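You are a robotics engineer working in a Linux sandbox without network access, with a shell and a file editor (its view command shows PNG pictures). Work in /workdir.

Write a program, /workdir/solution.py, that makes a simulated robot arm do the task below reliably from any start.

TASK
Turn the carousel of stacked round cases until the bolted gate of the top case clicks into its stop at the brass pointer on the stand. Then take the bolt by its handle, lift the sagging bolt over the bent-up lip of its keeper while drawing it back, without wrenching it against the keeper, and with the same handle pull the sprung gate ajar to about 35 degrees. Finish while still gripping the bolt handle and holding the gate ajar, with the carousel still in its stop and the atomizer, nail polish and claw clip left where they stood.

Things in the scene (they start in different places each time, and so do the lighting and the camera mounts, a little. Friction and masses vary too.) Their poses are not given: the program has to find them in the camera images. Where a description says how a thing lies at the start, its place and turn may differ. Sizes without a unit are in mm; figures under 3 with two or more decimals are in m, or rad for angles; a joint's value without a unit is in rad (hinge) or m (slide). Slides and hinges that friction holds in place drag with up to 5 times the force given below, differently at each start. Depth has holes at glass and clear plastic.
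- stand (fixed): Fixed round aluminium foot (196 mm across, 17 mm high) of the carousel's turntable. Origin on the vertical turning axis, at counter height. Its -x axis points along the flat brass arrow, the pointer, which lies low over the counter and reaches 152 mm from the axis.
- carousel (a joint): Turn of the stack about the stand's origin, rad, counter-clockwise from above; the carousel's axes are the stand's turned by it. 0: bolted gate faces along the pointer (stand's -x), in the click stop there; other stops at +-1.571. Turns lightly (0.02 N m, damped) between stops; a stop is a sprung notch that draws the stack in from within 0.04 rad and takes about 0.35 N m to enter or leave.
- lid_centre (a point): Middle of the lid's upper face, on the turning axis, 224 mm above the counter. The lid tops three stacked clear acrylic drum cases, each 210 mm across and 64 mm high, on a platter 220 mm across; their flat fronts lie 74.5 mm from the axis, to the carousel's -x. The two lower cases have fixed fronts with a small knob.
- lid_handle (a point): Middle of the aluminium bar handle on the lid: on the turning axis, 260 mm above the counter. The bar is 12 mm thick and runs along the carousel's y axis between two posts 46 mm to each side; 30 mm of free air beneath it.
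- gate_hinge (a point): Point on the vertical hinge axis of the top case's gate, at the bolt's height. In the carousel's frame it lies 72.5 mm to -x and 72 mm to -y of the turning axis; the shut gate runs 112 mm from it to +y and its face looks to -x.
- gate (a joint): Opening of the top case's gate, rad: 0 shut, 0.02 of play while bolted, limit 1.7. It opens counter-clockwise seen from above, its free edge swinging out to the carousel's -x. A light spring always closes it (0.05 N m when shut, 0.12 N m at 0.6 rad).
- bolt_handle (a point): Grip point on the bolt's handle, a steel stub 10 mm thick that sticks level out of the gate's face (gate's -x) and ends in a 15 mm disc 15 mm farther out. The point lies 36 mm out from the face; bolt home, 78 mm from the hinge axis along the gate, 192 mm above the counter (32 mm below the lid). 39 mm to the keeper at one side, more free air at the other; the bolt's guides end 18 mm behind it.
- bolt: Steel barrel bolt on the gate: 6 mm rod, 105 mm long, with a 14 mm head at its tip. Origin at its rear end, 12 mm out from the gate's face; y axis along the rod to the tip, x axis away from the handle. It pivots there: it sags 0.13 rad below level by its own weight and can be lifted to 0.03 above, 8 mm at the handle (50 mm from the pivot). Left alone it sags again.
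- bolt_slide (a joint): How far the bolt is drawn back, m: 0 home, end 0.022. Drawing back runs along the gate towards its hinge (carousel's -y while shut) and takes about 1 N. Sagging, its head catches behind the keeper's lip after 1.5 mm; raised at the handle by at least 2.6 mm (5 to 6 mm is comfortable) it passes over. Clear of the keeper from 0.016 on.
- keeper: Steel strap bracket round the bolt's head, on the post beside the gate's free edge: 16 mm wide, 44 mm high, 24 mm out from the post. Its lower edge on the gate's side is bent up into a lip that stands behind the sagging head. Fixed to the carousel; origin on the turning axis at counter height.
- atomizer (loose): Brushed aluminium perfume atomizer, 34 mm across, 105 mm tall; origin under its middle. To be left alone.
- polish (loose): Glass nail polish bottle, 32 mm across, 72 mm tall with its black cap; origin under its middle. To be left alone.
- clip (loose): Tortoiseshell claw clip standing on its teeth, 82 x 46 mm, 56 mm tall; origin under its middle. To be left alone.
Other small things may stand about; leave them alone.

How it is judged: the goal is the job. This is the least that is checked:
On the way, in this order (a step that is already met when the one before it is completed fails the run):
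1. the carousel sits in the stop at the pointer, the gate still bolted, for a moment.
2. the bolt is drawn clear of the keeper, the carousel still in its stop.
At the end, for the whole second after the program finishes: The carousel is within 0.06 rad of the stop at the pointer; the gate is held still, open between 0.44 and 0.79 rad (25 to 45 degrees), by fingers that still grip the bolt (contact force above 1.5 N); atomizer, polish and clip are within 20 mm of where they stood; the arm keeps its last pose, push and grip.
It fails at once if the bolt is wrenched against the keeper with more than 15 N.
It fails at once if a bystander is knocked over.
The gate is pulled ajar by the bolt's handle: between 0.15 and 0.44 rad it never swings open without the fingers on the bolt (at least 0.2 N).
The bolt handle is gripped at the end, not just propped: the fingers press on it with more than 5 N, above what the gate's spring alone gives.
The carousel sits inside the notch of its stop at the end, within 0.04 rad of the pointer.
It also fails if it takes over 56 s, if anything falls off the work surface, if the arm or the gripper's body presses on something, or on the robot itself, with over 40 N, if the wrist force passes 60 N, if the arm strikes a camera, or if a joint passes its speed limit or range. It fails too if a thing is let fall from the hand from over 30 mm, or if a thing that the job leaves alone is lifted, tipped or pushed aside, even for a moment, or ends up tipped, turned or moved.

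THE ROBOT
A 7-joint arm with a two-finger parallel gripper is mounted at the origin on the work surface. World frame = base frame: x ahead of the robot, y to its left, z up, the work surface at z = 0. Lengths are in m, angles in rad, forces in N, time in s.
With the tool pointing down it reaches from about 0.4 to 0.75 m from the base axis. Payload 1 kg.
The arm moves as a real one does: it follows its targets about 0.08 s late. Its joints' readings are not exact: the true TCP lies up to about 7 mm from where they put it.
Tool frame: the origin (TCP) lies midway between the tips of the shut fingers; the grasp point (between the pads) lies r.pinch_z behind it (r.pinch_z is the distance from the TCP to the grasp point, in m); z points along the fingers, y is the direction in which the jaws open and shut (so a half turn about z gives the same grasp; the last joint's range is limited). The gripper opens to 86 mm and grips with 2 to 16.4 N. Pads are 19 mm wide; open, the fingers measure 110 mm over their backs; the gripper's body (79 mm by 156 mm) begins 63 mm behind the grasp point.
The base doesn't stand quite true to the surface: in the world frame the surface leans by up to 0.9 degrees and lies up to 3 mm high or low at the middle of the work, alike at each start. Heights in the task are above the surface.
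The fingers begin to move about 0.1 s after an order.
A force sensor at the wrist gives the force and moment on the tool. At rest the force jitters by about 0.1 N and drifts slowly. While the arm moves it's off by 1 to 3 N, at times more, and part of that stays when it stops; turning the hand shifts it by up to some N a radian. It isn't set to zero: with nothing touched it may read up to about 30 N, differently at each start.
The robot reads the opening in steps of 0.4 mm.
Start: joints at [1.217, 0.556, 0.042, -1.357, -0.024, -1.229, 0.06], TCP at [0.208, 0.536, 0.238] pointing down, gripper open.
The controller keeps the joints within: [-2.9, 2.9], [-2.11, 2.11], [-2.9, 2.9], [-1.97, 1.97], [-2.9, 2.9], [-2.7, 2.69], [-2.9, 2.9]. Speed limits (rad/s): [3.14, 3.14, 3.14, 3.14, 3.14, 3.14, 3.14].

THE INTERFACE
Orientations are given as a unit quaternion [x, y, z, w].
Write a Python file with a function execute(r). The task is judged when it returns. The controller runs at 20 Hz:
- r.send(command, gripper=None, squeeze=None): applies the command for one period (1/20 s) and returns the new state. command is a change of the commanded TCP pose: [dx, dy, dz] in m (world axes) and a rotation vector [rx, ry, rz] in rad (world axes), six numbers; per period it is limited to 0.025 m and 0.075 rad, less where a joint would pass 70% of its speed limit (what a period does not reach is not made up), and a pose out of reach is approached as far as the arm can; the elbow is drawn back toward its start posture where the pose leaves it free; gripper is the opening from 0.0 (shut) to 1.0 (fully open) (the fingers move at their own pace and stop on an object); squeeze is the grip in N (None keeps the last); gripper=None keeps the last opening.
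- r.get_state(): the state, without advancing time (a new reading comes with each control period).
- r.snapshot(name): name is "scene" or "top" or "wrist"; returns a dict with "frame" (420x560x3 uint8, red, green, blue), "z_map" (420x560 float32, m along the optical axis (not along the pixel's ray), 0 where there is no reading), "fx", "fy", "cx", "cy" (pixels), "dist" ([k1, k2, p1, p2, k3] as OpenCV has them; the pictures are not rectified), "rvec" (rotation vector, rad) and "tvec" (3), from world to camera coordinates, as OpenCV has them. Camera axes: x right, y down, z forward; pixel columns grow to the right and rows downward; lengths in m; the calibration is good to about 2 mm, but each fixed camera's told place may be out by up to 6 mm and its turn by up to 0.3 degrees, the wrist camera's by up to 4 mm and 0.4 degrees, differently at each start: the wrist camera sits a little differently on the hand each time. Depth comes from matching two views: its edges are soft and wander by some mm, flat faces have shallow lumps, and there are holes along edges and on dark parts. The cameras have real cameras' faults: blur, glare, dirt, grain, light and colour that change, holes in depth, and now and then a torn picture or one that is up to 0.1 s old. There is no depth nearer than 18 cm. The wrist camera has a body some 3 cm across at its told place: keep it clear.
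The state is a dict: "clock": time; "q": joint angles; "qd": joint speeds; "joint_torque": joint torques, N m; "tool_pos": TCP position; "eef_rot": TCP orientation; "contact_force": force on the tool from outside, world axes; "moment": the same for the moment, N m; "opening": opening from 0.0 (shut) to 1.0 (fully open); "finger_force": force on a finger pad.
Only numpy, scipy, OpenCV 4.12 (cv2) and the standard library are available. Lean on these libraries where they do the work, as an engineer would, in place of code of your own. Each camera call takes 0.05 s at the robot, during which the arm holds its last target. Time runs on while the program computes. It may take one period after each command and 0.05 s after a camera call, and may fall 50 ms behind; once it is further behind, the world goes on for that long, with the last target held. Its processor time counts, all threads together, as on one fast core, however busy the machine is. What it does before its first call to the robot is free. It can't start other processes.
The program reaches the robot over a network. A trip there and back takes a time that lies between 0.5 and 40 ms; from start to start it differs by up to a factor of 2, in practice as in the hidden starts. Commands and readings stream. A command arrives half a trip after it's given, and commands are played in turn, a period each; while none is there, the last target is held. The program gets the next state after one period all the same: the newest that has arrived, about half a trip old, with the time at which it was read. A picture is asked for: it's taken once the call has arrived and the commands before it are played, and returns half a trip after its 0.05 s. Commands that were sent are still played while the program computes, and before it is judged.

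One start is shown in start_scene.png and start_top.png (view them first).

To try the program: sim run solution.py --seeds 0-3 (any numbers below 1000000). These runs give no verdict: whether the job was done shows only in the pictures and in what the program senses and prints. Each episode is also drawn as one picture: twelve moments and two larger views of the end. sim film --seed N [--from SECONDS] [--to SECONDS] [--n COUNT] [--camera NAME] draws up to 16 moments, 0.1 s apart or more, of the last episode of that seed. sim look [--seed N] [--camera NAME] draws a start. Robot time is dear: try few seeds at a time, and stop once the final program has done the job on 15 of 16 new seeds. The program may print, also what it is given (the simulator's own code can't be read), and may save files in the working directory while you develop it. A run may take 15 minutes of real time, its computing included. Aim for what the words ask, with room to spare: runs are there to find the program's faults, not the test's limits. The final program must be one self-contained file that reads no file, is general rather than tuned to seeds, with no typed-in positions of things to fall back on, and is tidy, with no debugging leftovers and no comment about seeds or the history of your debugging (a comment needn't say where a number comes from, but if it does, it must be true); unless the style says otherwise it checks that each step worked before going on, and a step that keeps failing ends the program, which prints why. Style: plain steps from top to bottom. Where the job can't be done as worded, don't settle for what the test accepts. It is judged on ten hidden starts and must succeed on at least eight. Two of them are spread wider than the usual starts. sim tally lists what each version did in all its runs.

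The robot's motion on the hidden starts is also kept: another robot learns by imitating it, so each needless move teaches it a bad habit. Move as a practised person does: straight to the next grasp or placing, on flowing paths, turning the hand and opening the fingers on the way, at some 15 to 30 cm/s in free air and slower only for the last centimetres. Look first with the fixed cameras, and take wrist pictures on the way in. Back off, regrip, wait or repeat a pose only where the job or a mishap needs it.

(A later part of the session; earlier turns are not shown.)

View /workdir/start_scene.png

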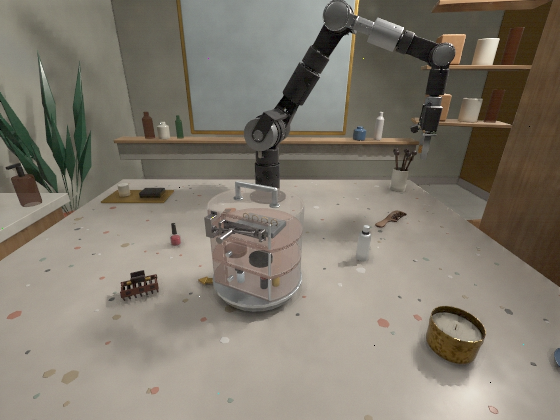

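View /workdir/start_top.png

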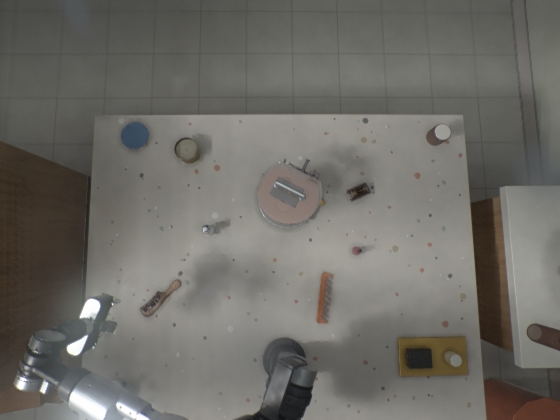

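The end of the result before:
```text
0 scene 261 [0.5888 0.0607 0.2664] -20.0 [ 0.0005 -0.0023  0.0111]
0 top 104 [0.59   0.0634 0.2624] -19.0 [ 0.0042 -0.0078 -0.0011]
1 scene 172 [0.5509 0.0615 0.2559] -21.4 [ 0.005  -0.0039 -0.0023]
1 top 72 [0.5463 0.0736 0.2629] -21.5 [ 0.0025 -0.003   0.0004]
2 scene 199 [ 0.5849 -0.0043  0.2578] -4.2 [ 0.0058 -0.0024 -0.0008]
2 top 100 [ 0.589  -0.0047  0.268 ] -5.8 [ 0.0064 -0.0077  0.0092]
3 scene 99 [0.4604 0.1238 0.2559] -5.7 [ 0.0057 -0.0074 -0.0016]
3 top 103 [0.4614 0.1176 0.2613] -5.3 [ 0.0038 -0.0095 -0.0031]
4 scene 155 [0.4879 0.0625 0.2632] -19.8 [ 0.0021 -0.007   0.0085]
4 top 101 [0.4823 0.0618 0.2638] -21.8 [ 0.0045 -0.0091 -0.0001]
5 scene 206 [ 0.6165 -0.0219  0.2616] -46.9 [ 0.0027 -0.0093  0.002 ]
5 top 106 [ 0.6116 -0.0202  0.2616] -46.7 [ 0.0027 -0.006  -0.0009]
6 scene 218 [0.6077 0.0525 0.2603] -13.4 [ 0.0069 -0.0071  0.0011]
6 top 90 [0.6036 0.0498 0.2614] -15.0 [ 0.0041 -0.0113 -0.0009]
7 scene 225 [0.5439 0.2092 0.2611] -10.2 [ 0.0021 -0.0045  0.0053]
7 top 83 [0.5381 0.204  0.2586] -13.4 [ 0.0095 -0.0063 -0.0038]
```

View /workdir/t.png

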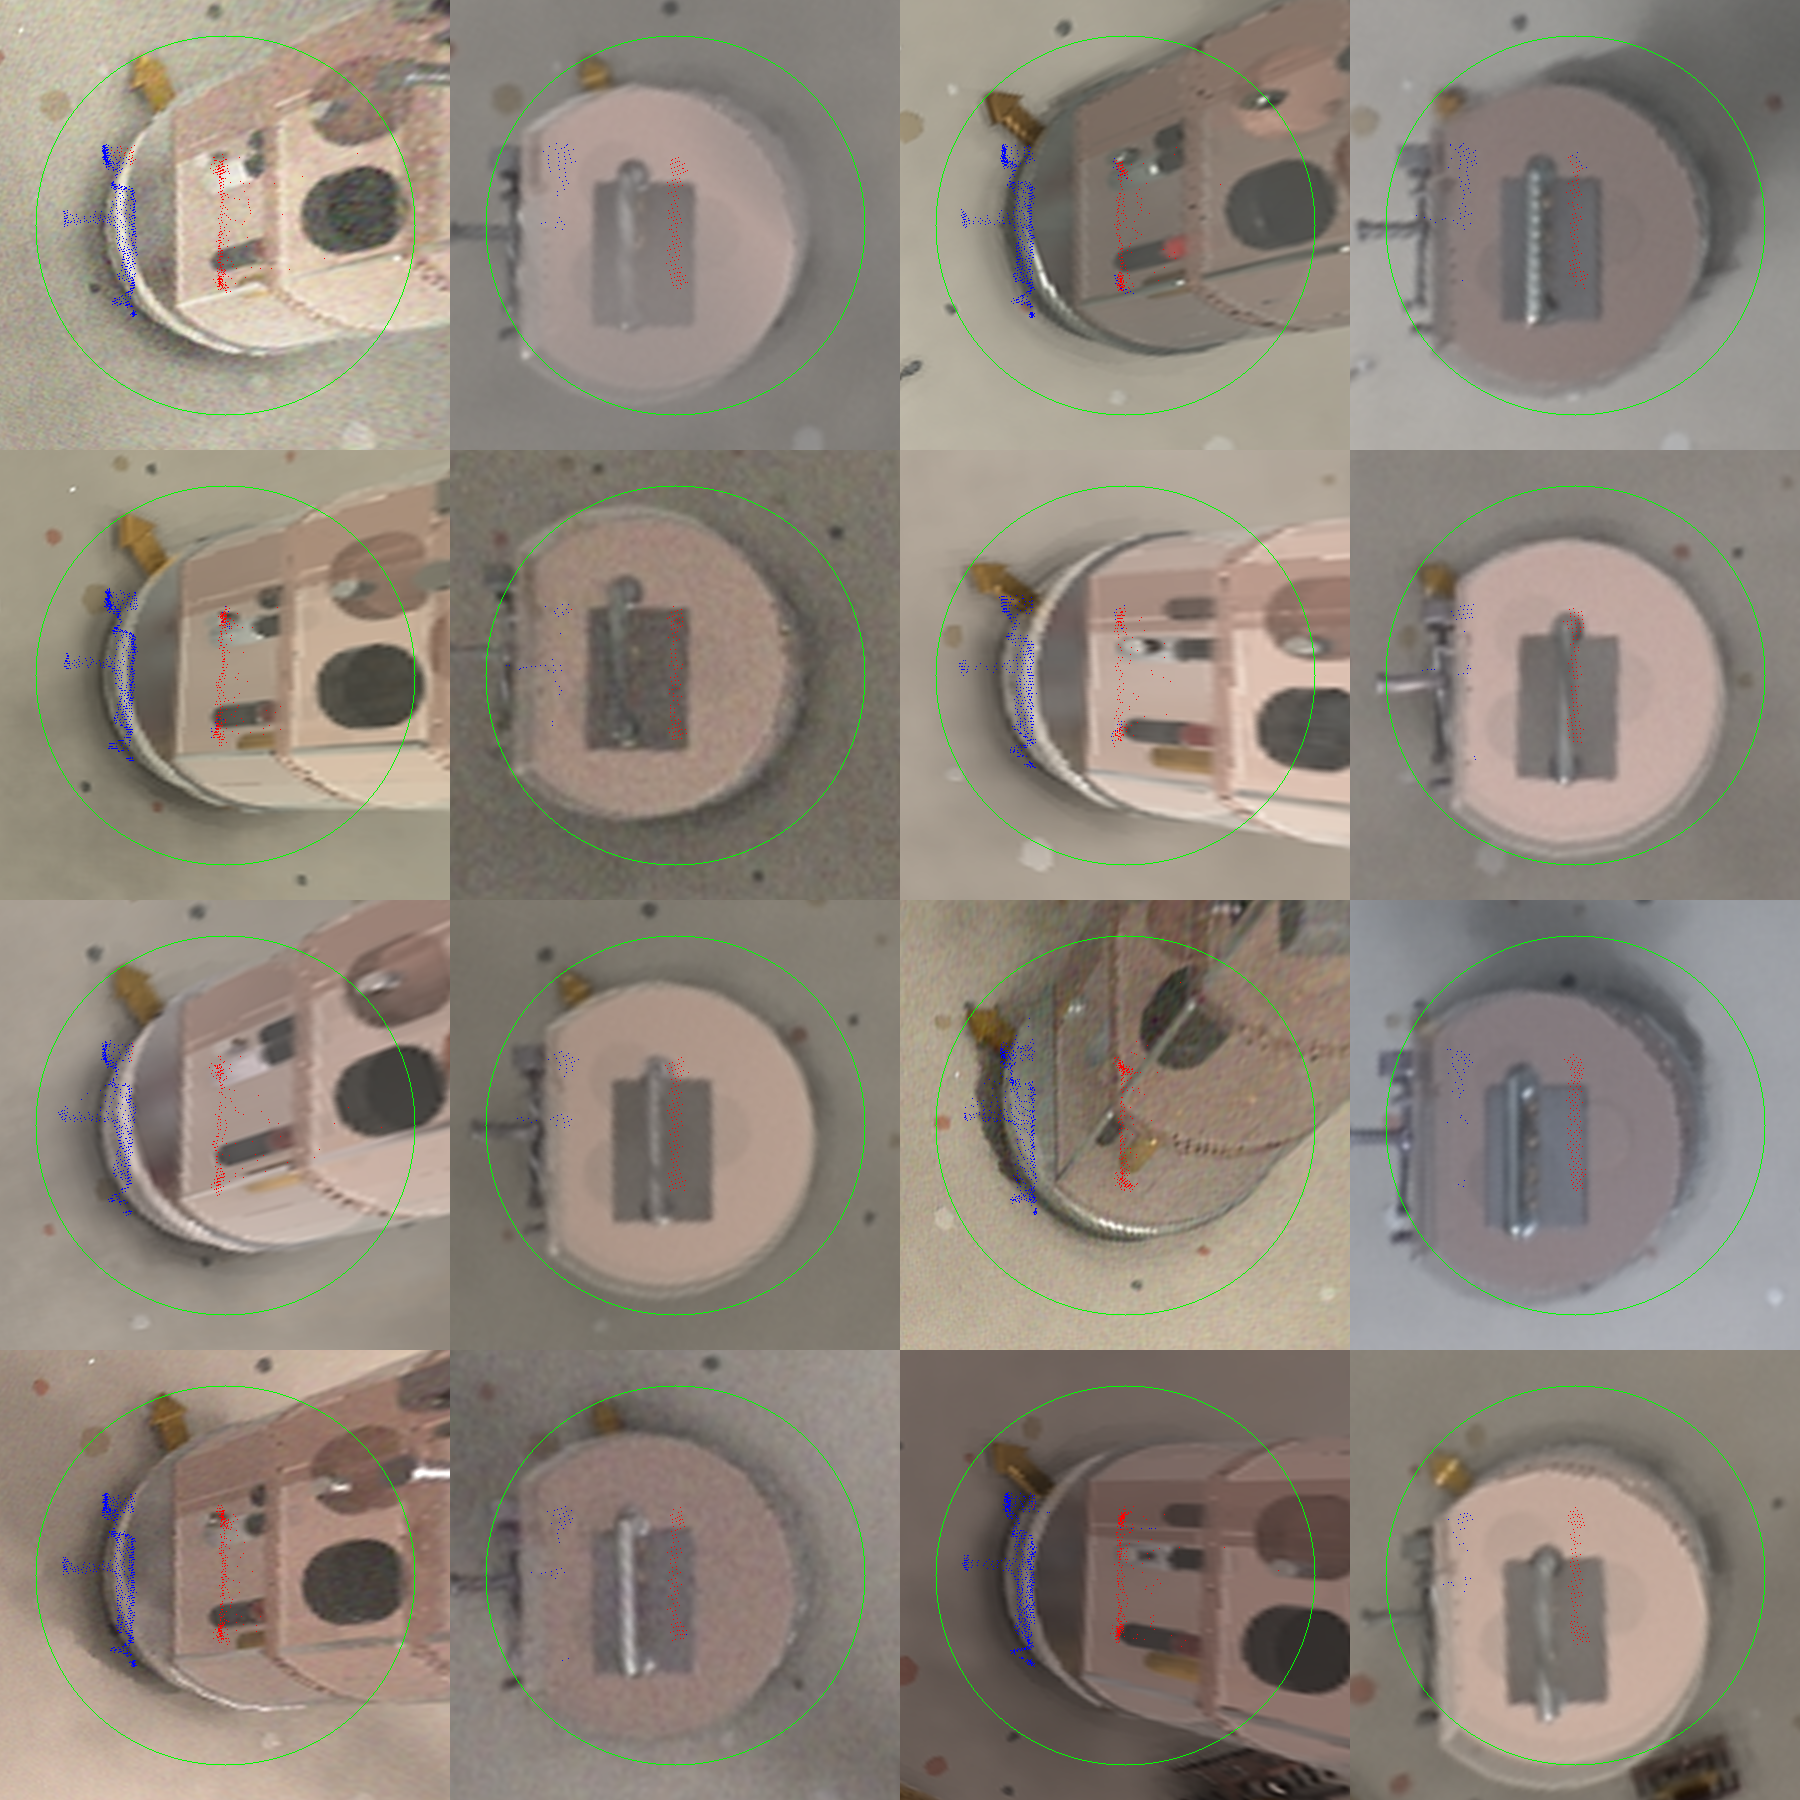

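```bash
cd /workdir; cat > core.py <<'E'
import cv2
import numpy as np
from scipy import ndimage
from scipy.interpolate import BSpline
from scipy.optimize import least_squares
from scipy.spatial import cKDTree
from scipy.spatial.transform import Rotation

DT = 0.05
UP = np.array([0.0, 0.0, 1.0])
BAR = np.array([0.0, 0.0, 0.260])
HANDLE = np.array([-0.1105, 0.006, 0.192])
HINGE = np.array([-0.0725, -0.072, 0.192])
PARTS = np.array([
    [0, 0, 260, 0, 46, 0, 6],
    [0, 46, 242, 0, 0, 18, 6],
    [0, -46, 242, 0, 0, 18, 6],
    [-105, 6, 192, 19, 0, 0, 5],
    [-86.5, 8, 192, 0, 52, 3, 3],
    [-76, -15, 195, 1, 48, 12, 0],
    [-86.5, 55, 192, 12, 8, 22, 0],
]) / 1000

def wrap(a):
    return (a + np.pi) % (2 * np.pi) - np.pi

def turned(v, a):
    c, s = np.cos(a), np.sin(a)
    return np.asarray(v) @ np.array([[c, s, 0], [-s, c, 0], [0, 0, 1]])

class View:
    def __init__(self, shot):
        self.rgb, self.depth = shot["frame"], shot["z_map"]
        self.K = np.array([[shot["fx"], 0, shot["cx"]], [0, shot["fy"], shot["cy"]], [0, 0, 1]])
        self.dist, self.rvec, self.tvec = (np.array(shot[k], float) for k in ("dist", "rvec", "tvec"))
        self.R = cv2.Rodrigues(self.rvec)[0]
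    def cloud(self, step=1):
        v, u = (step * i for i in np.nonzero(self.depth[::step, ::step] > 0))
        xy = cv2.undistortPoints(np.c_[u, v].astype(np.float32)[:, None], self.K, self.dist)[:, 0]
        return (np.c_[xy, np.ones(len(xy))] * self.depth[v, u, None] - self.tvec) @ self.R
    def pixels(self, P):
        return cv2.projectPoints(P.reshape(-1, 3), self.rvec, self.tvec, self.K, self.dist)[0].reshape(P.shape[:-1] + (2,)).astype(np.float32)
    def colours(self, P):
        return cv2.remap(self.rgb, self.pixels(P), None, cv2.INTER_LINEAR).astype(float)

def part_distance(P, pose, parts=PARTS):
    q = np.abs(turned(P - pose[:3], -pose[3])[:, None] - parts[:, :3]) - parts[:, 3:6]
    return (np.linalg.norm(np.maximum(q, 0), axis=2) + np.minimum(q.max(2), 0) - parts[:, 6]).min(1)

def fit(P, pose, parts=PARTS, reach=0.015):
    P = P[(P[:, 2] > pose[2] + .16) & (np.linalg.norm(P[:, :2] - pose[:2], axis=1) < .16)]
    P = P[::len(P) // 1200 + 1]
    P = P[part_distance(P, pose, parts) < reach]
    s = least_squares(lambda p: part_distance(P, p, parts), pose, loss="cauchy", f_scale=.002, x_scale=[1, 1, 1, 10], max_nfev=15)
    return s.x, int((abs(s.fun) < .003).sum())

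def find_carousel(P):
    Q = P[(abs(P[:, 2] - .263) < .015) & (P[:, 0] > .25) & (P[:, 0] < .9) & (abs(P[:, 1]) < .42)]
    n = cKDTree(Q).query_ball_point(Q, .055, return_length=True)
    Q = Q[np.linalg.norm(Q - Q[n.argmax()], axis=1) < .075]
    c = Q.mean(0); a = np.linalg.svd(Q[:, :2] - c[:2], full_matrices=False)[2][0]
    yaw = np.arctan2(a[1], a[0])
    return max((fit(P, np.r_[c - BAR, yaw + k]) for k in (-np.pi / 2, np.pi / 2)), key=lambda f: f[1])

def find_pointer(view, pose):
    ang = np.radians(np.arange(0, 360, .5))[:, None]
    rad = np.arange(.118, .146, .002)
    P = pose[:3] + np.dstack([rad * np.cos(ang), rad * np.sin(ang), 0 * rad * ang + .004])
    c = view.colours(P); c /= np.median(c, axis=(0, 1))
    y = np.clip((np.minimum(c[..., 0], c[..., 1]) - c[..., 2]) / (c[..., 1] + .1), 0, None).mean(1)
    y = ndimage.gaussian_filter1d(y, 4, mode="wrap")
    return ang[y.argmax(), 0], y.max()

def down(yaw):
    return Rotation.from_euler("xz", [np.pi, yaw])

class Arm:
    def __init__(self, r):
        self.r = r; self.state = r.get_state()
        self.rot = Rotation.from_quat(self.state["eef_rot"])
        self.target = self.pose()
    def pose(self):
        x = Rotation.from_quat(self.state["eef_rot"]).apply([1, 0, 0])
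        return np.r_[self.state["tool_pos"], np.arctan2(x[1], x[0])]
    def step(self, target=None, **hand):
        target = self.target if target is None else np.array(target)
        rot = down(target[3])
        self.state = self.r.send(np.r_[target[:3] - self.target[:3], (rot * self.rot.inv()).as_rotvec()], **hand)
        self.target, self.rot = target, rot
    def move(self, *way, speed=.25, spin=1.0, **hand):
        pts = np.array([self.target, *way]); k = len(pts) - 1
        path = BSpline([0] * (k + 1) + [1] * (k + 1), pts, k)(np.linspace(0, 1, 100))
        d = np.diff(path, axis=0)
        t = np.r_[0, np.cumsum(np.maximum(np.linalg.norm(d[:, :3], axis=1) / speed, abs(d[:, 3]) / spin))]
        v = np.convolve(np.ones(int(np.ceil(t[-1] / DT))), np.hanning(9)[1:-1])
        for s in np.cumsum(v) / v.sum() * t[-1]:
            self.step([np.interp(s, t, p) for p in path.T], **hand)
E
cat > rec.py <<'E'

import pickle as _pk, traceback as _tb, time as _tm
_execute = execute
class _Rec:
    def __init__(s, r): s.r=r; s.pinch_z=r.pinch_z; s.log=[]; s.shots=[]; s.Unreachable=r.Unreachable
    def get_state(s): return s.r.get_state()
    def send(s, c, gripper=None, squeeze=None):
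        st=s.r.send(c, gripper=gripper, squeeze=squeeze); s.log.append((np.array(c),gripper,squeeze,st)); return st
    def snapshot(s, n):
        x=s.r.snapshot(n); s.shots.append((n,len(s.log),s.r.get_state(),x)); return x
def execute(r):
    q=_Rec(r); s0=r.get_state()
    try: _execute(q)
    except Exception: print(_tb.format_exc())
    tag="%06d"%(int(abs(q.shots[0][3]["tvec"][0])*1e9)%10**6)
    print("TAG",tag)
    _pk.dump(dict(log=q.log,shots=q.shots,s0=s0),open("data/r_%s.pkl"%tag,"wb"))
E
cat > go.sh <<'E'
#!/bin/bash
# usage: go.sh seeds files...
s=$1; shift; cat "$@" rec.py > dev.py; sim run dev.py --seeds $s | tee out.txt
awk '/^seed/{s=$2+0} /TAG/{system("mv data/r_"$2".pkl data/run"s".pkl")}' out.txt
E
chmod +x go.sh
cat > t1.py <<'E'
from core import *
import pickle,time
np.set_printoptions(precision=4,suppress=True,linewidth=160)
for i in range(8):
    d=pickle.load(open(f"data/start{i}.pkl","rb"))
    for n,k in (("scene",0),("scene",1),("top",0)):
        t=time.process_time();v=View(d[n][k]);p,m=find_carousel(v.cloud());a,s=find_pointer(v,p)
        print(i,n,p[:3],np.degrees([wrap(p[3]+np.pi),wrap(a),wrap(p[3]+np.pi-a)]).round(1),m,round(s,2),round(time.process_time()-t,2))
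E
OMP_NUM_THREADS=1 python3 t1.py
cat > probe.py <<'E'
def execute(r):
    np.set_printoptions(precision=4,suppress=True)
    v=View(r.snapshot("scene")); r.snapshot("top"); r.snapshot("wrist")
    p,m=find_carousel(v.cloud());a,s=find_pointer(v,p)
    turn=wrap(a-p[3]-np.pi); print(p,m,a,turn)
    arm=Arm(r); yaw=wrap(p[3]-np.pi/2)
    hov=np.r_[p[:3]+BAR+.06*UP,yaw]
    arm.move(arm.target*.8+hov*.2+[0,0,.11,0],hov+[0,0,.03,0],hov)
    for _ in range(4): arm.step()
    w=View(r.snapshot("wrist")); p2,m=fit(w.cloud(),p); print(p2,m,arm.target-arm.pose())
    off=arm.target-arm.pose()
    g=np.r_[p2[:3]+BAR-r.pinch_z*UP,wrap(p2[3]-np.pi/2)]+off
    arm.move(g+[0,0,.03,0],g,speed=.1,gripper=.5)
    for _ in range(5): arm.step()
    for _ in range(20): arm.step(gripper=0,squeeze=16.4)
    arm.move(g+[0,0,0,turn+.15],spin=.7)
    arm.move(g+[0,0,0,turn-.08],spin=.12)
    arm.move(g+[0,0,0,turn],spin=.12)
    for _ in range(5): arm.step()
    r.snapshot("wrist")
    for _ in range(10): arm.step(gripper=.45)
    cy=p2[3]+turn
    h=np.r_[p2[:3]+turned(HANDLE,cy)+.05*UP,wrap(cy+np.pi)]+off
    arm.move(arm.target+[0,0,.05,0])
    arm.move(h+[0,0,.07,0],h)
    for _ in range(5): arm.step()
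    w=View(r.snapshot("wrist")); print(fit(w.cloud(),np.r_[p2[:3],cy]),cy,arm.target-arm.pose())
    r.snapshot("wrist");r.snapshot("scene"); r.snapshot("top")
E
./go.sh 0-1 core.py probe.py; ls pics
```

```text
0 scene [0.587  0.0614 0.0108] [-20.5 -83.   62.5] 945 0.32 0.1
0 scene [0.5871 0.0617 0.0105] [-20.5 -82.5  62. ] 965 0.32 0.07
0 top [ 0.59    0.0612 -0.0011] [-17.8 -80.5  62.7] 121 0.22 0.06
1 scene [0.5509 0.0625 0.0008] [-22.2 -64.5  42.3] 894 0.29 0.1
1 scene [ 0.5504  0.0622 -0.0002] [-21.8 -64.5  42.7] 893 0.3 0.08
1 top [ 0.545   0.0701 -0.0012] [-19.1 -64.   44.9] 110 0.11 0.05
2 scene [ 0.5834 -0.004   0.0009] [ -7.3 -61.   53.7] 931 0.35 0.09
2 scene [ 0.5828 -0.0042  0.0003] [ -7.1 -61.   53.9] 920 0.35 0.1
2 top [ 0.5875 -0.0043  0.0086] [ -7.4 -61.   53.6] 98 0.03 0.05
3 scene [0.4604 0.126  0.0002] [ -6.9 -42.   35.1] 609 0.32 0.07
3 scene [0.4608 0.1264 0.0009] [ -7.1 -42.   34.9] 594 0.32 0.08
3 top [ 0.462   0.1194 -0.0023] [ -6. -41.  35.] 94 0.23 0.04
4 scene [0.4893 0.0645 0.0091] [-22.2 -77.   54.8] 654 0.32 0.08
4 scene [0.4892 0.0644 0.0089] [-22.5 -77.   54.5] 656 0.32 0.06
4 top [0.4813 0.0613 0.0037] [-24.  -74.5  50.5] 96 0.22 0.05
5 scene [ 0.6128 -0.0228  0.004 ] [-46.  -79.5  33.5] 782 0.4 0.1
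5 scene [ 0.613  -0.0225  0.0038] [-46.3 -80.5  34.2] 781 0.38 0.09
5 top [ 0.6103 -0.0223 -0.0011] [-45.7 -78.5  32.8] 121 0.03 0.05
6 scene [0.606  0.0531 0.0051] [-14.4 -81.5  67.1] 532 0.33 0.07
6 scene [0.6061 0.053  0.0044] [-14.1 -81.5  67.4] 535 0.32 0.06
6 top [ 0.6035  0.0513 -0.0027] [-13.2 -81.   67.8] 98 0.17 0.05
7 scene [0.5436 0.2122 0.0054] [-12.7 -56.   43.3] 935 0.3 0.1
7 scene [0.5436 0.2118 0.0052] [-13. -56.  43.] 917 0.3 0.08
7 top [ 0.5374  0.2059 -0.0051] [-11.3 -52.5  41.2] 111 0.29 0.05
seed 0: ran (15.82 s, 0.24 s of it while the program computed)
  peaks (forces smoothed over 0.04 s; joint_speed as a share of its limit): {'wrist_N': 12.8, 'joint_speed': 0.26}
  printed:
    [0.587  0.0614 0.0108 2.7845] 945 4.834562028024293 -1.0915315142421842
    [0.5853 0.0639 0.0111 2.7964] 827 [-0.0008 -0.0011 -0.0074 -0.0029]
    (array([0.582 , 0.0676, 0.0056, 1.7299]), 966) 1.7048730373647638 [-0.0016 -0.0004 -0.0059  0.0005]
    TAG 795891
seed 1: ran (15.17 s, 0.14 s of it while the program computed)
  peaks (forces smoothed over 0.04 s; joint_speed as a share of its limit): {'wrist_N': 14.48, 'joint_speed': 0.26}
  printed:
    [0.5509 0.0625 0.0008 2.7544] 894 5.1574479396432436 -0.7385378930338442
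    [0.5411 0.0659 0.0006 2.7686] 918 [-0.0009 -0.001  -0.0081 -0.0025]
    (array([0.5478, 0.0688, 0.0023, 2.0211]), 1077) 2.0300551312018973 [-0.0015 -0.0006 -0.0052  0.0001]
    TAG 345404
seed 0 drawn, picture: /workdir/pics/film_10_0.png
seed 1 drawn, picture: /workdir/pics/film_10_1.png
2 run
film_10_0.png
film_10_1.png
```

```bash
cd /workdir; cat > lg.py <<'E'
import pickle,sys,numpy as np
from scipy.spatial.transform import Rotation as R
d=pickle.load(open(f"data/run{sys.argv[1]}.pkl","rb"));a,b,k=float(sys.argv[2]),float(sys.argv[3]),int(sys.argv[4])
p=d["s0"]["tool_pos"].copy();ro=R.from_quat(d["s0"]["eef_rot"]);F0=None
f=lambda v,s:" ".join(s%x for x in v)
yw=lambda r:np.arctan2(*r.apply([1,0,0])[1::-1])
for i,(c,g,sq,s) in enumerate(d["log"]):
    p+=c[:3];ro=R.from_rotvec(c[3:])*ro
    if a<=s["clock"]<=b and i%k==0:
        if F0 is None:F0=s["contact_force"];M0=s["moment"]
        q=R.from_quat(s["eef_rot"]);Z=R.from_euler("z",-yw(q))
        print("%5.2f"%s["clock"],"c",f(p*1e3,"%6.1f"),"%6.3f"%yw(ro),"| e",f((s["tool_pos"]-p)*1e3,"%5.1f"),"%6.3f"%(yw(q)-yw(ro)),"| F",f(Z.apply(s["contact_force"]-F0),"%5.1f"),"| M",f(Z.apply(s["moment"]-M0),"%5.2f"),"| %4.1f %4.1f"%(s["opening"]*86,s["finger_force"]))
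E
python3 lg.py 0 3 12.5 2
cat > sh.py <<'E'
import pickle,sys,numpy as np,cv2
rows=[]
for n in sys.argv[1:]:
    d=pickle.load(open(f"data/run{n}.pkl","rb"));W=[s[3] for s in d["shots"] if s[0]=="wrist"][1:4]
    rows.append(np.hstack([w["frame"][...,::-1] for w in W]))
    Z=np.hstack([w["z_map"] for w in W]);im=cv2.applyColorMap(np.clip((Z-.17)/.13*255,0,255).astype(np.uint8),cv2.COLORMAP_TURBO);im[Z==0]=0;rows.append(im)
cv2.imwrite("w.png",np.vstack(rows))
E
python3 sh.py 0 1
```

View /workdir/w.png

View /workdir/pics/film_10_0.png

```text
 3.02 c  586.0   61.5  332.0  1.214 | e  -5.0   1.6  13.7 -0.011 | F   0.0   0.0   0.0 | M  0.00  0.00  0.00 | 86.1  0.0
 3.12 c  586.6   60.8  329.8  1.214 | e  -1.4  -4.3   9.5 -0.011 | F   0.4   0.6  -2.4 | M  0.03  0.05  0.00 | 86.1  0.0
 3.23 c  586.6   60.8  329.8  1.214 | e   0.5   0.9   8.8 -0.001 | F   1.3   1.3  -1.1 | M  0.09 -0.09  0.01 | 86.1  0.0
 3.33 c  586.6   60.8  329.8  1.214 | e   1.2   1.7   8.4  0.003 | F   1.2   0.9  -1.5 | M  0.08 -0.04  0.02 | 86.1  0.0
 3.56 c  586.5   60.8  328.8  1.214 | e   2.1   1.3   9.0  0.001 | F   1.2   1.5  -1.6 | M  0.10 -0.03  0.01 | 86.1  0.0
 3.66 c  586.3   61.0  323.9  1.215 | e   2.9   0.6  12.6 -0.000 | F   1.0   1.5  -1.0 | M  0.07 -0.03  0.01 | 76.1  0.0
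 3.76 c  585.9   61.2  315.1  1.216 | e   2.6   0.5  14.4 -0.001 | F   1.3   1.0  -0.9 | M  0.07 -0.04  0.03 | 58.9  0.0
 3.86 c  585.4   61.5  305.3  1.218 | e   2.2   0.4  14.8 -0.002 | F   1.5   1.2  -1.0 | M  0.08 -0.03  0.02 | 45.6  0.0
 3.96 c  585.0   61.7  295.4  1.219 | e   1.8  -0.2  13.8 -0.004 | F   1.6   1.5  -1.5 | M  0.09 -0.03  0.02 | 43.4  0.0
 4.06 c  584.7   61.9  285.6  1.221 | e   1.9  -0.2  13.8 -0.004 | F   1.3   1.2  -0.6 | M  0.07 -0.06  0.01 | 43.1  0.0
 4.16 c  584.4   62.0  275.8  1.222 | e   1.9  -0.7  13.8 -0.004 | F   0.1   0.8  -1.4 | M  0.07 -0.05 -0.00 | 43.1  0.0
 4.26 c  584.2   62.2  266.0  1.222 | e   1.8  -0.7  13.8 -0.004 | F   0.9   0.8  -0.8 | M  0.07 -0.03  0.01 | 43.1  0.0
 4.36 c  584.1   62.2  257.1  1.223 | e   1.7  -1.0  12.9 -0.003 | F   1.3   1.4  -1.9 | M  0.08 -0.04  0.01 | 43.1  0.0
 4.46 c  584.1   62.2  252.2  1.223 | e   1.4  -0.6   9.4 -0.003 | F   1.6   0.9  -1.9 | M  0.07 -0.04  0.01 | 43.1  0.0
 4.56 c  584.1   62.2  251.2  1.223 | e   1.2   0.4   6.4 -0.000 | F   1.9   1.3  -1.8 | M  0.09 -0.06  0.01 | 43.1  0.0
 4.66 c  584.1   62.2  251.2  1.223 | e   1.8   0.7   6.6  0.001 | F   1.1   1.2  -1.0 | M  0.07 -0.04  0.01 | 43.1  0.0
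 4.76 c  584.1   62.2  251.2  1.223 | e   1.7   1.8   6.0  0.004 | F   1.3   1.3  -1.5 | M  0.07 -0.08  0.01 | 43.1  0.0
 4.86 c  584.1   62.2  251.2  1.223 | e   1.5   2.5   5.7  0.004 | F   1.3   1.4  -1.4 | M  0.06 -0.04  0.02 | 43.1  0.0
 4.96 c  584.1   62.2  251.2  1.223 | e   1.4   2.2   5.3  0.003 | F   1.4   1.4  -1.3 | M  0.09 -0.05 -0.00 | 40.2  0.0
 5.06 c  584.1   62.2  251.2  1.223 | e   1.4   1.3   5.1  0.002 | F   1.2   1.4  -1.5 | M  0.07 -0.03  0.01 | 24.8  0.0
 5.16 c  584.1   62.2  251.2  1.223 | e  -3.2   2.8   4.6  0.005 | F  -1.4   9.0   3.1 | M  1.50  0.41  0.05 | 11.8 16.4
 5.26 c  584.1   62.2  251.2  1.223 | e  -3.2   2.9   4.5  0.004 | F   0.1   9.7   4.3 | M  1.74  0.14  0.05 | 11.8 16.4
 5.36 c  584.1   62.2  251.2  1.223 | e  -3.2   2.9   4.6  0.003 | F   0.4   9.8   5.1 | M  1.73  0.09  0.07 | 11.8 16.4
 5.46 c  584.1   62.2  251.2  1.223 | e  -3.2   2.8   4.6  0.004 | F  -0.1   9.5   4.6 | M  1.69  0.15  0.06 | 11.8 16.4
 5.56 c  584.1   62.2  251.2  1.223 | e  -3.2   2.9   4.6  0.004 | F   0.2   9.3   4.6 | M  1.66  0.14  0.07 | 11.8 16.4
 5.66 c  584.1   62.2  251.2  1.223 | e  -3.2   2.9   4.6  0.004 | F   0.3   9.2   4.5 | M  1.66  0.14  0.08 | 11.8 16.4
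 5.76 c  584.1   62.2  251.2  1.223 | e  -3.2   2.9   4.6  0.004 | F   0.2   9.3   4.4 | M  1.65  0.14  0.08 | 11.8 16.4
 5.86 c  584.1   62.2  251.2  1.221 | e  -3.2   2.9   4.6  0.005 | F   0.4   9.3   4.5 | M  1.66  0.12  0.07 | 11.8 16.4
 5.96 c  584.1   62.2  251.2  1.203 | e  -3.2   2.8   4.6  0.020 | F   0.4   9.3   4.3 | M  1.65  0.14  0.13 | 11.8 16.4
 6.06 c  584.1   62.2  251.2  1.152 | e  -3.2   2.8   4.5  0.047 | F   0.2   9.0   4.4 | M  1.63  0.17  0.22 | 11.8 16.5
 6.16 c  584.1   62.2  251.2  1.083 | e  -3.2   2.8   4.6  0.061 | F   0.3   7.7   2.4 | M  1.34  0.12  0.20 | 11.8 16.5
 6.26 c  584.1   62.2  251.2  1.014 | e  -3.2   2.9   4.6  0.062 | F   0.9   5.4  -0.8 | M  0.91 -0.09  0.19 | 11.8 16.5
 6.36 c  584.1   62.2  251.2  0.944 | e  -3.2   2.9   4.6  0.062 | F   1.8   3.8  -2.7 | M  0.71 -0.16  0.19 | 11.8 16.5
 6.46 c  584.1   62.2  251.2  0.874 | e  -3.2   2.8   4.6  0.062 | F   1.5   3.7  -3.0 | M  0.72 -0.10  0.18 | 11.8 16.5
 6.56 c  584.1   62.2  251.2  0.804 | e  -3.2   2.8   4.6  0.062 | F   0.3   3.6  -2.8 | M  0.71 -0.05  0.18 | 11.8 16.5
 6.66 c  584.1   62.2  251.2  0.735 | e  -3.1   2.8   4.6  0.062 | F   1.8   3.0  -2.4 | M  0.73  0.01  0.20 | 11.8 16.5
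 6.76 c  584.1   62.2  251.2  0.665 | e  -3.1   2.8   4.6  0.062 | F   0.6   3.2  -2.1 | M  0.73  0.08  0.19 | 11.8 16.5
 6.86 c  584.1   62.2  251.2  0.595 | e  -3.1   2.8   4.5  0.062 | F   0.5   2.9  -1.8 | M  0.73  0.14  0.18 | 11.8 16.5
 6.96 c  584.1   62.2  251.2  0.525 | e  -3.1   2.8   4.5  0.062 | F  -0.1   3.0  -1.9 | M  0.72  0.25  0.19 | 11.8 16.5
 7.06 c  584.1   62.2  251.2  0.456 | e  -3.1   2.8   4.5  0.061 | F  -0.3   2.8  -1.6 | M  0.72  0.31  0.17 | 11.8 16.5
 7.16 c  584.1   62.2  251.2  0.386 | e  -3.1   2.8   4.5  0.061 | F   0.0   3.1  -0.8 | M  0.71  0.42  0.20 | 11.8 16.5
 7.26 c  584.1   62.2  251.2  0.323 | e  -3.1   2.8   4.5  0.055 | F  -1.0   2.7  -1.7 | M  0.69  0.49  0.19 | 11.8 16.5
 7.36 c  584.1   62.2  251.2  0.288 | e  -3.1   2.8   4.5  0.033 | F  -1.1   2.0  -1.1 | M  0.68  0.58  0.11 | 11.8 16.4
 7.46 c  584.1   62.2  251.2  0.281 | e  -3.1   2.8   4.5  0.012 | F  -1.4   2.3  -1.9 | M  0.67  0.60  0.09 | 11.8 16.4
 7.56 c  584.1   62.2  251.2  0.280 | e  -3.1   2.8   4.5  0.005 | F  -1.8   1.8  -3.5 | M  0.65  0.75  0.11 | 11.8 16.4
 7.66 c  584.1   62.2  251.2  0.274 | e  -3.1   2.8   4.6  0.006 | F  -2.1   2.8  -3.8 | M  0.79  0.78  0.10 | 11.8 16.4
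 7.76 c  584.1   62.2  251.2  0.264 | e  -3.1   2.8   4.5  0.010 | F  -3.0   3.1  -2.3 | M  0.84  0.95  0.12 | 11.8 16.4
 7.86 c  584.1   62.2  251.2  0.252 | e  -3.1   2.8   4.5  0.014 | F  -3.9   2.8  -0.9 | M  0.86  1.12  0.23 | 11.8 16.5
 7.96 c  584.1   62.2  251.2  0.240 | e  -3.1   2.8   4.5  0.016 | F  -4.9   3.0   0.0 | M  0.86  1.26  0.30 | 11.8 16.7
 8.06 c  584.1   62.2  251.2  0.228 | e  -3.1   2.8   4.5  0.018 | F  -5.5   3.1   0.9 | M  0.87  1.40  0.34 | 11.8 16.9
 8.16 c  584.1   62.2  251.2  0.216 | e  -3.0   2.8   4.5  0.018 | F  -6.5   3.1   2.2 | M  0.87  1.49  0.37 | 11.8 17.0
 8.26 c  584.1   62.2  251.2  0.205 | e  -3.0   2.8   4.4  0.019 | F  -6.5   3.0   2.7 | M  0.87  1.65  0.40 | 12.2 17.2
 8.36 c  584.1   62.2  251.2  0.193 | e  -2.9   2.8   4.4  0.020 | F  -7.9   2.6   3.7 | M  0.85  1.71  0.41 | 12.2 17.4
 8.46 c  584.1   62.2  251.2  0.181 | e  -2.9   2.8   4.4  0.020 | F  -7.8   3.3   4.7 | M  0.85  1.89  0.42 | 12.6 17.6
 8.56 c  584.1   62.2  251.2  0.169 | e  -2.8   2.8   4.4  0.021 | F  -7.8   3.0   3.7 | M  0.80  1.91  0.45 | 12.6 17.8
 8.66 c  584.1   62.2  251.2  0.157 | e  -2.8   2.8   4.4  0.021 | F  -8.2   2.5   2.7 | M  0.77  1.96  0.47 | 12.6 18.1
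 8.76 c  584.1   62.2  251.2  0.146 | e  -2.7   2.8   4.4  0.022 | F  -7.3   2.8   3.3 | M  0.73  1.92  0.46 | 12.9 18.3
 8.86 c  584.1   62.2  251.2  0.134 | e  -2.6   2.9   4.4  0.022 | F  -7.6   2.5   2.7 | M  0.70  1.89  0.48 | 12.9 18.5
 8.96 c  584.1   62.2  251.2  0.122 | e  -2.6   2.8   4.3  0.022 | F  -7.4   2.0   3.0 | M  0.67  1.87  0.48 | 13.3 18.8
 9.06 c  584.1   62.2  251.2  0.110 | e  -2.6   2.9   4.4  0.023 | F  -7.8   2.1   3.0 | M  0.64  1.87  0.52 | 13.3 18.9
 9.16 c  584.1   62.2  251.2  0.098 | e  -2.6   2.9   4.4  0.018 | F  -7.1   2.1   2.9 | M  0.62  1.86  0.33 | 12.9 17.1
 9.26 c  584.1   62.2  251.2  0.087 | e  -2.4   2.8   4.4  0.011 | F  -7.0   1.9   2.8 | M  0.63  1.77  0.10 | 11.8 16.1
 9.36 c  584.1   62.2  251.2  0.075 | e  -2.4   2.8   4.3  0.013 | F  -6.9   2.1   2.6 | M  0.60  1.77  0.17 | 11.8 16.2
 9.46 c  584.1   62.2  251.2  0.063 | e  -2.4   2.8   4.4  0.014 | F  -6.9   1.6   2.7 | M  0.57  1.77  0.20 | 12.2 16.4
 9.56 c  584.1   62.2  251.2  0.055 | e  -2.4   2.8   4.4  0.014 | F  -6.6   1.6   2.5 | M  0.54  1.77  0.29 | 12.2 16.7
 9.66 c  584.1   62.2  251.2  0.051 | e  -2.4   2.8   4.4  0.011 | F  -6.8   1.1   2.5 | M  0.51  1.76  0.31 | 12.2 16.8
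 9.76 c  584.1   62.2  251.2  0.051 | e  -2.4   2.8   4.4  0.008 | F  -6.7   1.1   2.5 | M  0.52  1.74  0.31 | 12.2 16.8
 9.86 c  584.1   62.2  251.2  0.054 | e  -2.4   2.8   4.4  0.005 | F  -6.9   1.3   2.2 | M  0.51  1.71  0.27 | 12.2 16.6
 9.96 c  584.1   62.2  251.2  0.063 | e  -2.4   2.8   4.4 -0.003 | F  -6.4   1.2   2.4 | M  0.52  1.68  0.22 | 12.2 16.4
10.06 c  584.1   62.2  251.2  0.074 | e  -2.4   2.8   4.4 -0.007 | F  -5.9   1.9   2.3 | M  0.55  1.63  0.17 | 11.8 16.3
10.16 c  584.1   62.2  251.2  0.085 | e  -2.4   2.8   4.4 -0.009 | F  -5.9   2.0   2.0 | M  0.59  1.60  0.11 | 11.8 16.1
10.26 c  584.1   62.2  251.2  0.097 | e  -2.4   2.8   4.4 -0.011 | F  -6.5   2.0   2.0 | M  0.60  1.56  0.07 | 11.8 16.1
10.36 c  584.1   62.2  251.2  0.108 | e  -2.3   2.8   4.4 -0.012 | F  -6.0   1.6   2.2 | M  0.64  1.55  0.03 | 11.8 16.2
10.46 c  584.1   62.2  251.2  0.120 | e  -2.2   2.8   4.4 -0.014 | F  -5.7   2.1   2.1 | M  0.66  1.56 -0.04 | 11.8 16.3
10.56 c  584.1   62.2  251.2  0.128 | e  -2.2   2.8   4.4 -0.012 | F  -5.8   2.4   2.3 | M  0.70  1.54 -0.09 | 11.8 16.4
10.66 c  584.1   62.2  251.2  0.131 | e  -2.2   2.8   4.4 -0.006 | F  -5.3   2.0   2.2 | M  0.68  1.53  0.01 | 11.8 16.4
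10.76 c  584.1   62.2  251.2  0.131 | e  -2.2   2.8   4.4 -0.003 | F  -5.8   2.1   2.1 | M  0.70  1.54  0.07 | 11.8 16.4
10.86 c  584.1   62.2  251.2  0.131 | e  -2.2   2.8   4.4 -0.002 | F  -5.6   2.3   2.2 | M  0.70  1.53  0.05 | 11.8 16.4
10.96 c  584.1   62.2  251.2  0.131 | e  -2.2   2.8   4.4 -0.002 | F  -5.6   2.3   2.0 | M  0.69  1.53  0.03 | 11.8 16.4
11.12 c  584.1   62.2  251.2  0.131 | e  -2.2   2.8   4.4 -0.000 | F  -5.9   2.3   2.1 | M  0.68  1.53  0.06 | 11.8 16.4
11.22 c  584.1   62.2  251.2  0.131 | e   5.6   0.3   5.2 -0.001 | F   4.6  -0.8  -1.9 | M -0.07 -0.21  0.01 | 21.5  0.0
11.32 c  584.1   62.2  251.2  0.131 | e   5.0  -1.1   5.6 -0.004 | F   3.3  -2.0  -1.1 | M -0.07 -0.08  0.01 | 35.5  0.0
11.42 c  584.1   62.2  251.2  0.131 | e   3.8   0.8   6.4 -0.001 | F   2.6  -1.6  -1.4 | M -0.05 -0.02  0.00 | 38.4  0.0
11.52 c  584.1   62.2  251.2  0.131 | e   2.8   0.1   6.6 -0.001 | F   2.3  -1.5  -1.4 | M -0.08  0.01  0.01 | 38.8  0.0
11.62 c  584.1   62.2  253.7  0.131 | e   2.3   0.2   4.4 -0.001 | F   2.2  -1.5  -1.4 | M -0.04  0.00  0.00 | 38.8  0.0
11.72 c  584.1   62.2  266.2  0.131 | e  -1.2   0.1  -6.2 -0.001 | F   1.9  -2.0  -2.3 | M -0.02  0.01 -0.01 | 38.8  0.0
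11.82 c  584.1   62.2  286.3  0.131 | e  -1.9   0.1 -12.4 -0.000 | F   1.6  -2.0  -1.9 | M -0.05  0.01  0.01 | 38.8  0.0
11.92 c  584.1   62.2  298.8  0.131 | e   0.2  -0.1  -2.9 -0.001 | F   3.3  -1.9   0.6 | M -0.05  0.01  0.01 | 38.8  0.0
12.02 c  584.1   62.2  301.2  0.131 | e   0.9  -0.2   5.7 -0.001 | F   2.3  -1.9  -0.7 | M -0.06  0.03  0.01 | 38.8  0.0
12.12 c  584.1   61.6  301.3  0.122 | e   0.2   1.0   5.7  0.008 | F   2.7  -1.4  -1.5 | M -0.05 -0.00  0.00 | 38.8  0.0
12.22 c  584.4   58.1  301.7  0.073 | e   0.1   4.0   6.1  0.039 | F   2.0  -1.6  -1.0 | M -0.05  0.02  0.01 | 38.8  0.0
12.32 c  584.9   51.9  302.3 -0.015 | e   0.6   8.5   7.0  0.073 | F   2.9  -0.8  -1.8 | M -0.03 -0.00 -0.00 | 38.8  0.0
12.42 c  585.4   45.1  302.9 -0.113 | e   0.6   8.3   9.6  0.079 | F   1.6  -0.5  -1.0 | M -0.07  0.02 -0.00 | 38.8  0.0
```

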